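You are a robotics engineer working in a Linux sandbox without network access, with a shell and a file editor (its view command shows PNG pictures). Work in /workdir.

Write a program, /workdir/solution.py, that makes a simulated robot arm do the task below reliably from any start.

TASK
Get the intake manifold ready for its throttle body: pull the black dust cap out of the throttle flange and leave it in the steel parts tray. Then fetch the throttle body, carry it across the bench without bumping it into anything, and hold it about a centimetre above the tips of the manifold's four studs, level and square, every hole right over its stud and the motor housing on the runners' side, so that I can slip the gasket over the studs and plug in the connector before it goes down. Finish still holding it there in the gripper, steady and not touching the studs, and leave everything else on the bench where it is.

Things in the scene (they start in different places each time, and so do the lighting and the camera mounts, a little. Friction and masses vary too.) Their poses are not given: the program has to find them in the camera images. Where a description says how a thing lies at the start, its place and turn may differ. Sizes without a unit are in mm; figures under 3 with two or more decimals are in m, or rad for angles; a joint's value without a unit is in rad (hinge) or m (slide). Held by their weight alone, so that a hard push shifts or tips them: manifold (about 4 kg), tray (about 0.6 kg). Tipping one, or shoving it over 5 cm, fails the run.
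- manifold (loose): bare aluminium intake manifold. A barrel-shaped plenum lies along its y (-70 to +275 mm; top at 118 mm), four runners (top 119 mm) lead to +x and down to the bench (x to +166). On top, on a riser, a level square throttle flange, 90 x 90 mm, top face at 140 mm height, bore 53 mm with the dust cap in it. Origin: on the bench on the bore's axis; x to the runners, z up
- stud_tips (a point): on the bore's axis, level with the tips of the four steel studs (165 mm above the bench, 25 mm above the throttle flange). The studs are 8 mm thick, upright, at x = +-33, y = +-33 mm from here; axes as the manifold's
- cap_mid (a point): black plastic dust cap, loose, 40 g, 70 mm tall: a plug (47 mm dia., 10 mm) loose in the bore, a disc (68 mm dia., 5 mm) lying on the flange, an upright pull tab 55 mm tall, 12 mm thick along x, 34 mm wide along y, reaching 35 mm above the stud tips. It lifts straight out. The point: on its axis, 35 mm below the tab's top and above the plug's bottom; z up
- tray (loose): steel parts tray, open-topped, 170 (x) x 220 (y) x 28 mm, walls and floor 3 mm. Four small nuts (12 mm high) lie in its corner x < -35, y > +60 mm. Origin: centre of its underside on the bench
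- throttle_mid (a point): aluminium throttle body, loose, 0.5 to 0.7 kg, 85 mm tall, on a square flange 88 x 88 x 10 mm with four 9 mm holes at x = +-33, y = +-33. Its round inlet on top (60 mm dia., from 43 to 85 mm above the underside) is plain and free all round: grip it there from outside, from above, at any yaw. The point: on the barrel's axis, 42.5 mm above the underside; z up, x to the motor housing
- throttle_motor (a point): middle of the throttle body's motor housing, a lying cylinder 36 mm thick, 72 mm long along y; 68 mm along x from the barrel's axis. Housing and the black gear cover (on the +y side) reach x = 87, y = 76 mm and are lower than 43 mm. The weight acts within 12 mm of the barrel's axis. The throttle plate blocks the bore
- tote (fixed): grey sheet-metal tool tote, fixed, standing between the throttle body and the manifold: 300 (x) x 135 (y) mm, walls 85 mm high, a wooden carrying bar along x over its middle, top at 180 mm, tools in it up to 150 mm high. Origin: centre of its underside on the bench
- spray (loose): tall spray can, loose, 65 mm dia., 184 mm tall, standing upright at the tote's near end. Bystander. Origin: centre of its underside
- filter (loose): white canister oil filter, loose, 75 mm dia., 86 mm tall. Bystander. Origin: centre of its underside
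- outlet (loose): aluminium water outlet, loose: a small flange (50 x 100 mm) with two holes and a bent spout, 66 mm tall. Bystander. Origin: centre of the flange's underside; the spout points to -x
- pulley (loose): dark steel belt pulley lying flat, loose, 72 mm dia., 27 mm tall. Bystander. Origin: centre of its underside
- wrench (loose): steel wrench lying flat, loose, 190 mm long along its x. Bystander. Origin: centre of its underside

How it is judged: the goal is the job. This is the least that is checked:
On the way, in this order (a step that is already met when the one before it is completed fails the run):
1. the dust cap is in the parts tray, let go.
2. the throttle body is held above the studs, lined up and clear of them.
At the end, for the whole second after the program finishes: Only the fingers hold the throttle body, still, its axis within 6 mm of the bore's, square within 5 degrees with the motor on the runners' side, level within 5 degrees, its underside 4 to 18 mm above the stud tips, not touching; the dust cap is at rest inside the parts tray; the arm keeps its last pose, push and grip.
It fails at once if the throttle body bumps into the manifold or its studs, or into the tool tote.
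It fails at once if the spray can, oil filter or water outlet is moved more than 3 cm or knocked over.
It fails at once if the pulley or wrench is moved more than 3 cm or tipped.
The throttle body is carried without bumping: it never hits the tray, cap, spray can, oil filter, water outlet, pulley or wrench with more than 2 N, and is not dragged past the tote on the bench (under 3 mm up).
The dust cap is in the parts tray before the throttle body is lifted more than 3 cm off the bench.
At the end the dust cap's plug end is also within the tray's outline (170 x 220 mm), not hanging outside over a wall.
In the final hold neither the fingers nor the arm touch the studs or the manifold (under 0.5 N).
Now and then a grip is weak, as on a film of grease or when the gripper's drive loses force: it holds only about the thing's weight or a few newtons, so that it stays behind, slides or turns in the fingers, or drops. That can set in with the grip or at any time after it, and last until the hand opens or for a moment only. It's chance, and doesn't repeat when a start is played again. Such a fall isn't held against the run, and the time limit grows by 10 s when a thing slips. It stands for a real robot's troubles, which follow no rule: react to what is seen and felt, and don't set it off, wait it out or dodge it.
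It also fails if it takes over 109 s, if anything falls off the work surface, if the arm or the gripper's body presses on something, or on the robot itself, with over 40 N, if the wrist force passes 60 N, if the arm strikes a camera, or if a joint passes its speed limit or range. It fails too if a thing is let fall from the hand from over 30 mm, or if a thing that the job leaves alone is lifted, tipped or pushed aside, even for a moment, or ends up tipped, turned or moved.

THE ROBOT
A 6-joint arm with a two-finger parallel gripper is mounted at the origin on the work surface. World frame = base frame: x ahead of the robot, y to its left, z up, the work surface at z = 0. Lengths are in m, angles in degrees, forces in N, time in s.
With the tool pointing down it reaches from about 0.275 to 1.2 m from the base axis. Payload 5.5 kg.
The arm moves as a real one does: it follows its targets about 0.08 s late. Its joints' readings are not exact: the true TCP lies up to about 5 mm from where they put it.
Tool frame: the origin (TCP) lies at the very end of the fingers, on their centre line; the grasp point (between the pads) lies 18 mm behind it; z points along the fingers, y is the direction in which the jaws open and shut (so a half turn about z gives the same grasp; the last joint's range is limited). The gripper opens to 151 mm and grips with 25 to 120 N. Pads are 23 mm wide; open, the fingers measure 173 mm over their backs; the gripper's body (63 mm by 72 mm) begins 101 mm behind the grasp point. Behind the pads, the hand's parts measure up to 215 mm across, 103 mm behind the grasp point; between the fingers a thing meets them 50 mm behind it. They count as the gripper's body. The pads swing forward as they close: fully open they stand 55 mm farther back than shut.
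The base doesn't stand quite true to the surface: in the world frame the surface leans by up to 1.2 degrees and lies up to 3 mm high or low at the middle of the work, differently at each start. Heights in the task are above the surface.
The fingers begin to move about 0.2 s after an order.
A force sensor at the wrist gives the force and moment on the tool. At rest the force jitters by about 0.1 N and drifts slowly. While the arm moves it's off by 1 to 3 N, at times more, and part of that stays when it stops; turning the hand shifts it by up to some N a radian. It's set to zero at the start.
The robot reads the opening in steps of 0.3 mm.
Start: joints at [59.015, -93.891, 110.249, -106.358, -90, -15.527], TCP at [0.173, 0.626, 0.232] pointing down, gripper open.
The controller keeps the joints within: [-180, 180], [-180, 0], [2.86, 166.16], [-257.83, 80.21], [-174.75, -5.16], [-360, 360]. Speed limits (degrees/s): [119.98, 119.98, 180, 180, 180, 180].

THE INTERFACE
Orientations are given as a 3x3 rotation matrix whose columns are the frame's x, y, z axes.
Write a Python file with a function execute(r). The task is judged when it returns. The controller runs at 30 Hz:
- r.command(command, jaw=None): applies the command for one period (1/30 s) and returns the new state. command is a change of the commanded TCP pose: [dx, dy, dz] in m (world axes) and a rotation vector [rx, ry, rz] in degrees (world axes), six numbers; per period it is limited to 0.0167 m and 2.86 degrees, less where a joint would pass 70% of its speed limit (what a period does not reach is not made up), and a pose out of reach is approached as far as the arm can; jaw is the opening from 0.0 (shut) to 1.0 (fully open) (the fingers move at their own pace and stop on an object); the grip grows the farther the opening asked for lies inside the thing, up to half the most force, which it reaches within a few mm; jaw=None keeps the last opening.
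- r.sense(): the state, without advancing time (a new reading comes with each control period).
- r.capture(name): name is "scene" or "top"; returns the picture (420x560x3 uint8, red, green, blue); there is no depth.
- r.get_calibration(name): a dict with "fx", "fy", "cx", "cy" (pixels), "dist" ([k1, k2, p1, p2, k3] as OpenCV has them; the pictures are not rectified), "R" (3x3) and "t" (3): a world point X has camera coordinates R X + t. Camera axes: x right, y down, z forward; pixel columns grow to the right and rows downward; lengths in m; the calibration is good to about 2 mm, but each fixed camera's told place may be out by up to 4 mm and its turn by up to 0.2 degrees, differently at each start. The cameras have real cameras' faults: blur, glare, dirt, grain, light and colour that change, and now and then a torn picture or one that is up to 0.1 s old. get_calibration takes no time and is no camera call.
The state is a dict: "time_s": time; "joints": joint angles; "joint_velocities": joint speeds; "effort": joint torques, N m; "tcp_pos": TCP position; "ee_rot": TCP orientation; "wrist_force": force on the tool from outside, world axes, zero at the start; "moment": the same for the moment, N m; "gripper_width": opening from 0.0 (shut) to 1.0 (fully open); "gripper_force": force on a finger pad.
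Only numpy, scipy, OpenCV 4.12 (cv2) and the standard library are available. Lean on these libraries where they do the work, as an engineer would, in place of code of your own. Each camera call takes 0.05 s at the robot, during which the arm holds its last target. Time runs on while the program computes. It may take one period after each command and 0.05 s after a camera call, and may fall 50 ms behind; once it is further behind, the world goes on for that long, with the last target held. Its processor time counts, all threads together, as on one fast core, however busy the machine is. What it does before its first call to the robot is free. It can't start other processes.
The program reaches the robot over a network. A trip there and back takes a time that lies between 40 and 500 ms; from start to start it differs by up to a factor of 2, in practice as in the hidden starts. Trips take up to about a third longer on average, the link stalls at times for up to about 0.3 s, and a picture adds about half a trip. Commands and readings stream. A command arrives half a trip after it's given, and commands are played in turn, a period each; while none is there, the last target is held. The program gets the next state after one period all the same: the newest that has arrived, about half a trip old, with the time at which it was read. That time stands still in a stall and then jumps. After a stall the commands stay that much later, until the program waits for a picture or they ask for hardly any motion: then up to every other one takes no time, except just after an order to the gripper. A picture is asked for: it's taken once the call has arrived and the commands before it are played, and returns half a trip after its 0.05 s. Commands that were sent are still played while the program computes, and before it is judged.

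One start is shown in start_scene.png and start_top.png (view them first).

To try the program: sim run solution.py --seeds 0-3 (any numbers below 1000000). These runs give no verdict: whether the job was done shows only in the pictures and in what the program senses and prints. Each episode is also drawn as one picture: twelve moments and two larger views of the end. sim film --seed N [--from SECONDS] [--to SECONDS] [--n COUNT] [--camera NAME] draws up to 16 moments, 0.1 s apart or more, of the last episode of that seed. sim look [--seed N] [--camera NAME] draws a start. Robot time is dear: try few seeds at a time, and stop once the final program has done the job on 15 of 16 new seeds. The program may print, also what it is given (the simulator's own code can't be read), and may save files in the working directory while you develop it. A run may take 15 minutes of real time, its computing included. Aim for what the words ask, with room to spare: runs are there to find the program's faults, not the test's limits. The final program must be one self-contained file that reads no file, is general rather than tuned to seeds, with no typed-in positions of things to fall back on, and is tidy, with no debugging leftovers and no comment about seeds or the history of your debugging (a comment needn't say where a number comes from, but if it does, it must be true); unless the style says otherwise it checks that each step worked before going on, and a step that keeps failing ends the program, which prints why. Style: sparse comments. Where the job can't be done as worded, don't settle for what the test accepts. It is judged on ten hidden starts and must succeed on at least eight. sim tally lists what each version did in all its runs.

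View /workdir/start_scene.png

View /workdir/start_top.png

```bash
cd /workdir; ls -la; sim --help; nproc; python3 -V; python3 -c "import cv2, scipy, numpy; print(cv2.__version__, scipy.__version__, numpy.__version__)"; pip list 2>/dev/null
```

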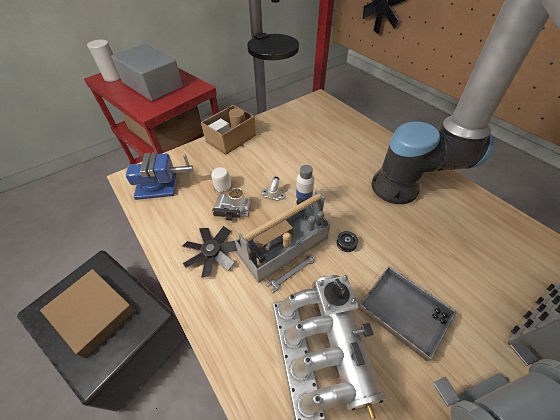

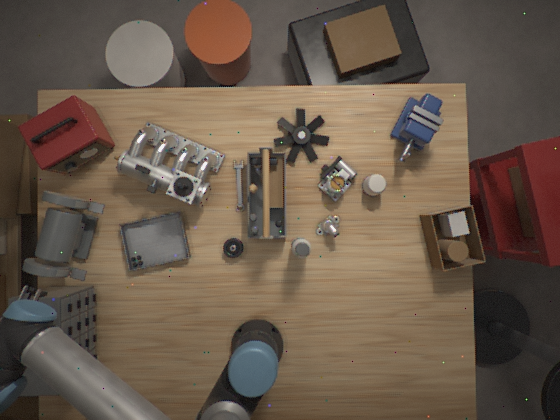

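```text
total 728
drwxr-xr-x  3 agent agent   4096 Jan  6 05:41 .
drwxr-xr-x 23 root  root    4096 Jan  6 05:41 ..
drwxr-xr-x  2 agent agent   4096 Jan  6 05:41 pics
-rw-r--r--  1 agent agent 392061 Jan  1  1970 start_scene.png
-rw-r--r--  1 agent agent 339909 Jan  1  1970 start_top.png
usage: sim [-h] {run,look,film,tally} ...

positional arguments:
  {run,look,film,tally}

options:
  -h, --help            show this help message and exit
4
Python 3.13.15
4.12.0 1.16.1 2.3.5
```

```bash
cd /workdir; ls pics; for c in run look film tally; do sim $c --help; done; which gcc g++ cc; python3 -c "import matplotlib" ; python3 -c "import PIL"; python3 -c "
import cv2
a=cv2.imread('start_top.png');b=cv2.imread('start_scene.png')
cv2.imwrite('/tmp/a.png',cv2.resize(a[100:290,100:400],None,fx=5,fy=5,interpolation=cv2.INTER_CUBIC))
cv2.imwrite('/tmp/b.png',cv2.resize(b[150:420,170:470],None,fx=5,fy=5,interpolation=cv2.INTER_CUBIC))"
```

View /tmp/a.png

View /tmp/b.png

```text
usage: sim run [-h] [--seeds SEEDS] [--film] program

positional arguments:
  program

options:
  -h, --help     show this help message and exit
  --seeds SEEDS
  --film
usage: sim look [-h] [--seed SEED] [--camera CAMERA]

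options:
  -h, --help       show this help message and exit
  --seed SEED
  --camera CAMERA
usage: sim film [-h] [--seed SEED] [--from START] [--to STOP] [--n N]
                [--camera CAMERA]

options:
  -h, --help       show this help message and exit
  --seed SEED
  --from START
  --to STOP
  --n N
  --camera CAMERA
usage: sim tally [-h] [program]

positional arguments:
  program

options:
  -h, --help  show this help message and exit
which: no gcc in (/usr/local/sbin:/usr/local/bin:/usr/sbin:/usr/bin:/sbin:/bin)
which: no g++ in (/usr/local/sbin:/usr/local/bin:/usr/sbin:/usr/bin:/sbin:/bin)
which: no cc in (/usr/local/sbin:/usr/local/bin:/usr/sbin:/usr/bin:/sbin:/bin)
Traceback (most recent call last):
  File "<string>", line 1, in <module>
    import matplotlib
ModuleNotFoundError: No module named 'matplotlib'
```

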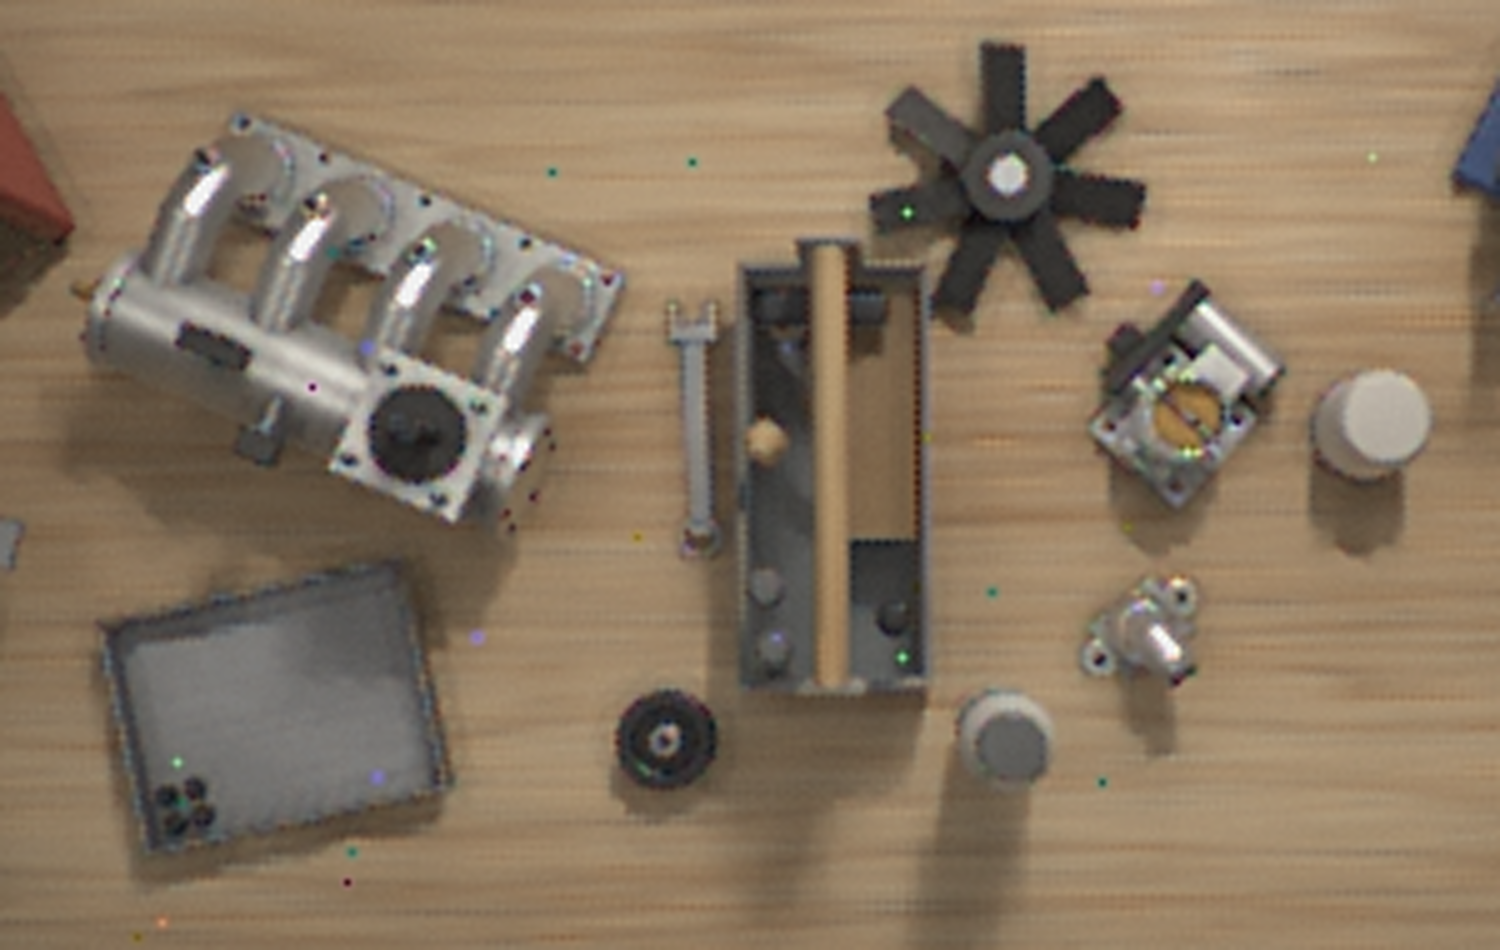

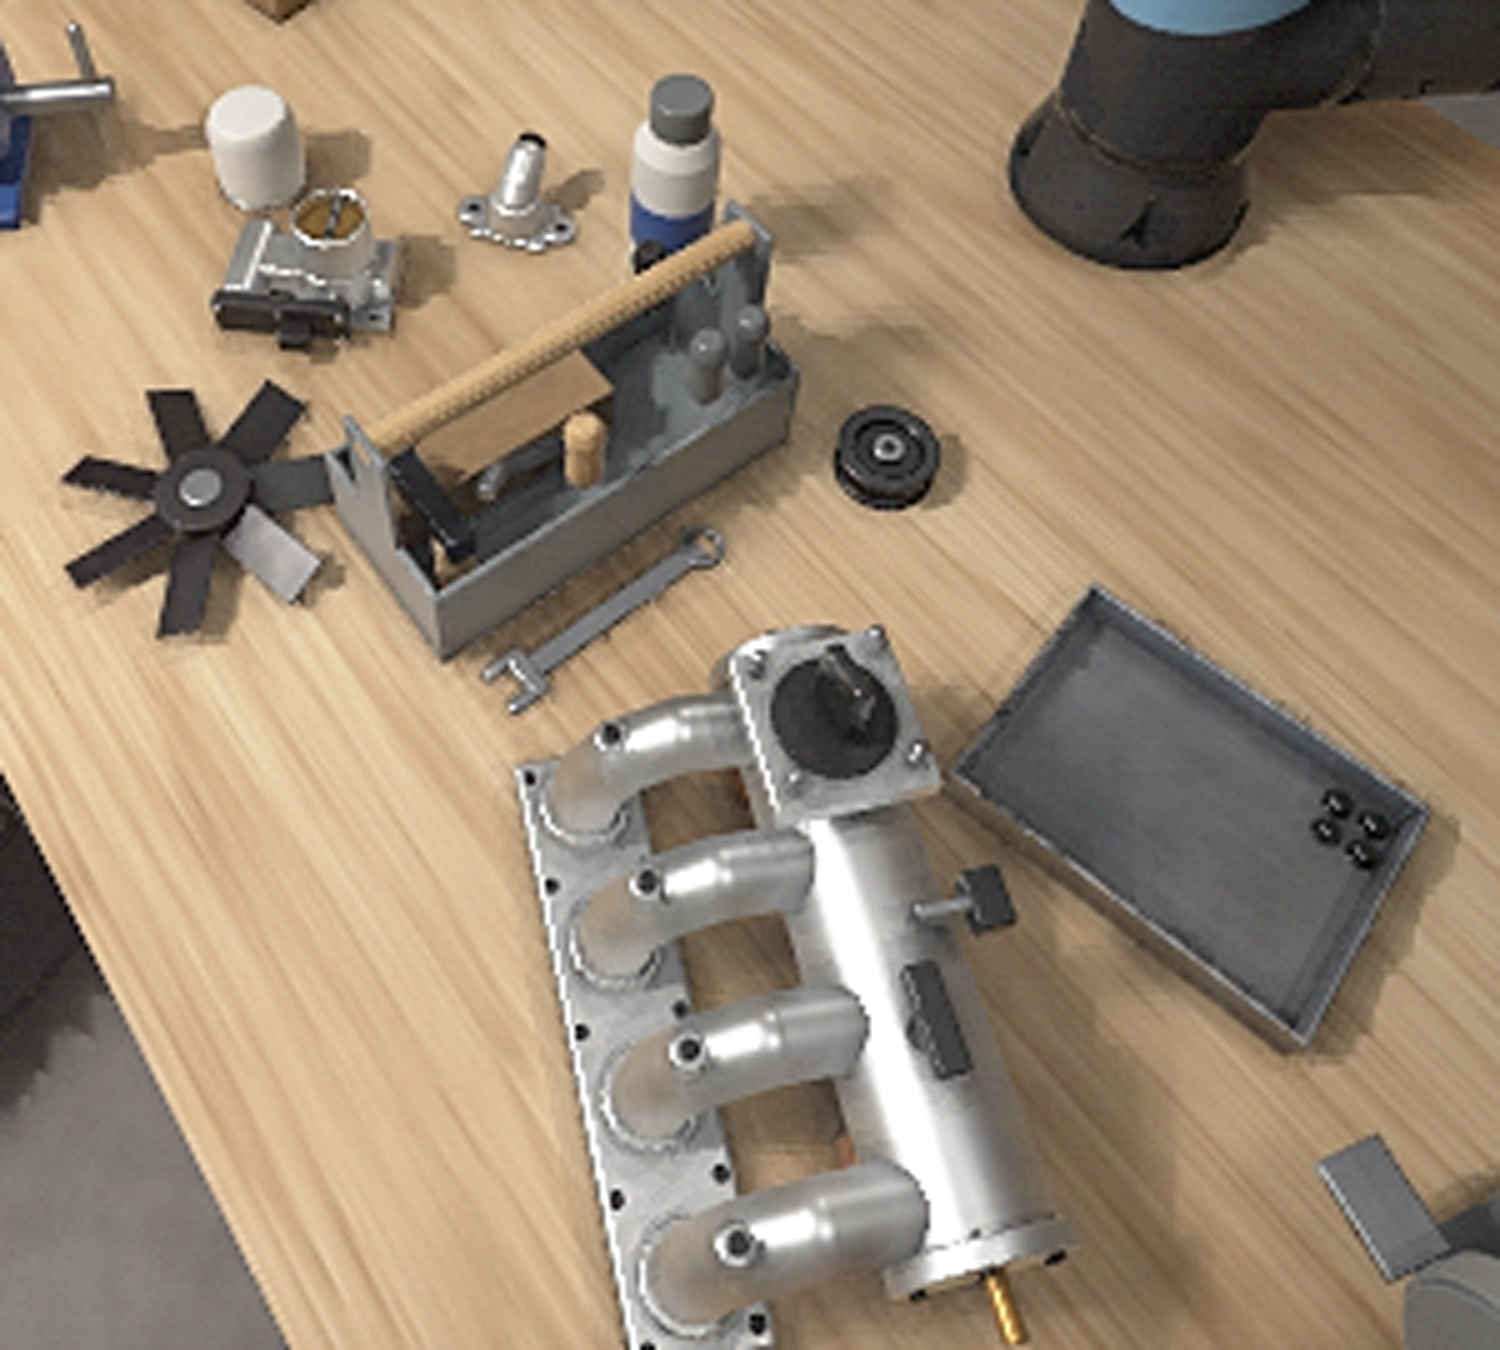

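```bash
cd /workdir; mkdir -p dev data; cat > dev/grab.py <<'E'
import numpy as np, pickle, time, os
def execute(r):
    d={'cal':{n:r.get_calibration(n) for n in('top','scene')},'top':[],'scene':[],'s0':r.sense()}
    for i in range(4):
        for n in('top','scene'):
            d[n].append(r.capture(n))
    print(r.sense()['time_s'])
    k=len(os.listdir('/workdir/data')) if os.path.exists('/workdir/data') else 0
    print(os.getcwd(),k,d['cal'],d['s0'])
    pickle.dump(d,open('data/g_%d.pkl'%(time.time()*1000),'wb'))
E
time sim run dev/grab.py --seeds 0-1; ls data pics
```

```text
seed 0: ran (3.41 s)
  peaks (forces smoothed over 0.04 s; joint_speed as a share of its limit): {'wrist_N': 0.04, 'joint_speed': 0.0}
  printed:
    2.0417
    /workdir 0 {'top': {'fx': 403.42750000000007, 'fy': 403.2991666666667, 'cx': 281.775, 'cy': 209.22583333333333, 'dist': array([ 7.630e-03, -4.988e-02, -9.000e-05, -4.700e-04,  3.309e-02]), 'R': array([[-0.00593634, -0.99993832, -0.00938655],
           [-0.99773226,  0.00655207, -0.06698814],
           [ 0.06704551,  0.0089676 , -0.99770962]]), 't': array([-0.09626376,  0.52181298,  1.44672335])}, 'scene': {'fx': 288.3222222222222, 'fy': 288.3222222222222, 'cx': 279.5, 'cy': 209.5, 'dist': array([-0.0091,  0.0116,  0.    ,  0.    ,  0.    ]), 'R': array([[-0.82175356,  0.5696896 ,  0.01322276],
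           [ 0.4517181 ,  0.66537912, -0.59432431],
           [-0.34737853, -0.48241516, -0.80411677]]), 't': array([ 0.45844704, -0.10313503,  1.2334984 ])}} {'time_s': 0.0, 'joints': array([  59.01458198,  -93.8906143 ,  110.24865892, -106.35814029,
            -90.00013595,  -15.52733773]), 'joint_velocities': array([ 0.05713045, -0.02493355, -0.11237977, -0.03495725, -0.08415914,
           -0.01993485]), 'effort': array([ 5.91323368e-02, -4.12738264e+01, -4.71161260e+01, -4.51795998e+00,
           -8.85142484e-03,  1.57984429e-03]), 'tcp_pos': array([0.17325935, 0.6264987 , 0.23200966]), 'ee_rot': array([[ 2.66533277e-01,  9.63825717e-01,  2.89369780e-06],
           [ 9.63825717e-01, -2.66533277e-01,  2.09835898e-07],
           [ 9.73511993e-07,  2.73309211e-06, -1.00000000e+00]]), 'wrist_force': array([0., 0., 0.]), 'moment': array([-3.32794513e-05, -4.68252512e-04,  2.83250814e-04]), 'gripper_force': 0.0, 'gripper_width': 0.9995888594164458}
seed 1: ran (4.58 s)
  peaks (forces smoothed over 0.04 s; joint_speed as a share of its limit): {'wrist_N': 0.04, 'joint_speed': 0.0}
  printed:
    3.1667
    /workdir 1 {'top': {'fx': 403.42750000000007, 'fy': 403.2991666666667, 'cx': 281.775, 'cy': 209.22583333333333, 'dist': array([ 7.630e-03, -4.988e-02, -9.000e-05, -4.700e-04,  3.309e-02]), 'R': array([[-0.0205532 , -0.99978824,  0.0010169 ],
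           [-0.99811237,  0.02045985, -0.0579059 ],
           [ 0.05787283, -0.00220513, -0.99832153]]), 't': array([-0.07769891,  0.51922321,  1.47189688])}, 'scene': {'fx': 288.3222222222222, 'fy': 288.3222222222222, 'cx': 279.5, 'cy': 209.5, 'dist': array([-0.0091,  0.0116,  0.    ,  0.    ,  0.    ]), 'R': array([[-0.80119452,  0.59815845,  0.0171409 ],
           [ 0.46500157,  0.64035765, -0.61132284],
           [-0.37664423, -0.48181797, -0.79119566]]), 't': array([ 0.44775426, -0.11826664,  1.20703837])}} {'time_s': 0.0, 'joints': array([  59.01466303,  -93.89054169,  110.24854846, -106.35820928,
            -90.00011129,  -15.52710969]), 'joint_velocities': array([-0.01836361,  0.0207268 , -0.08641997, -0.02063827,  0.1098955 ,
            0.07750325]), 'effort': array([-8.95369805e-01, -3.97029903e+01, -4.74022982e+01, -4.57590081e+00,
           -2.83232412e-02,  3.56717882e-03]), 'tcp_pos': array([0.17325915, 0.62650043, 0.2320103 ]), 'ee_rot': array([[ 2.66535750e-01,  9.63825033e-01,  3.48477160e-06],
           [ 9.63825033e-01, -2.66535750e-01,  2.03019695e-06],
           [ 2.88557085e-06,  2.81759003e-06, -1.00000000e+00]]), 'wrist_force': array([0., 0., 0.]), 'moment': array([0.00542731, 0.003618  , 0.00204507]), 'gripper_force': 0.0, 'gripper_width': 0.9995888594164458}
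2 run
data:
g_1799214120942.pkl
g_1799214122635.pkl

pics:

real	0m10.198s
user	0m0.024s
sys	0m0.009s
```

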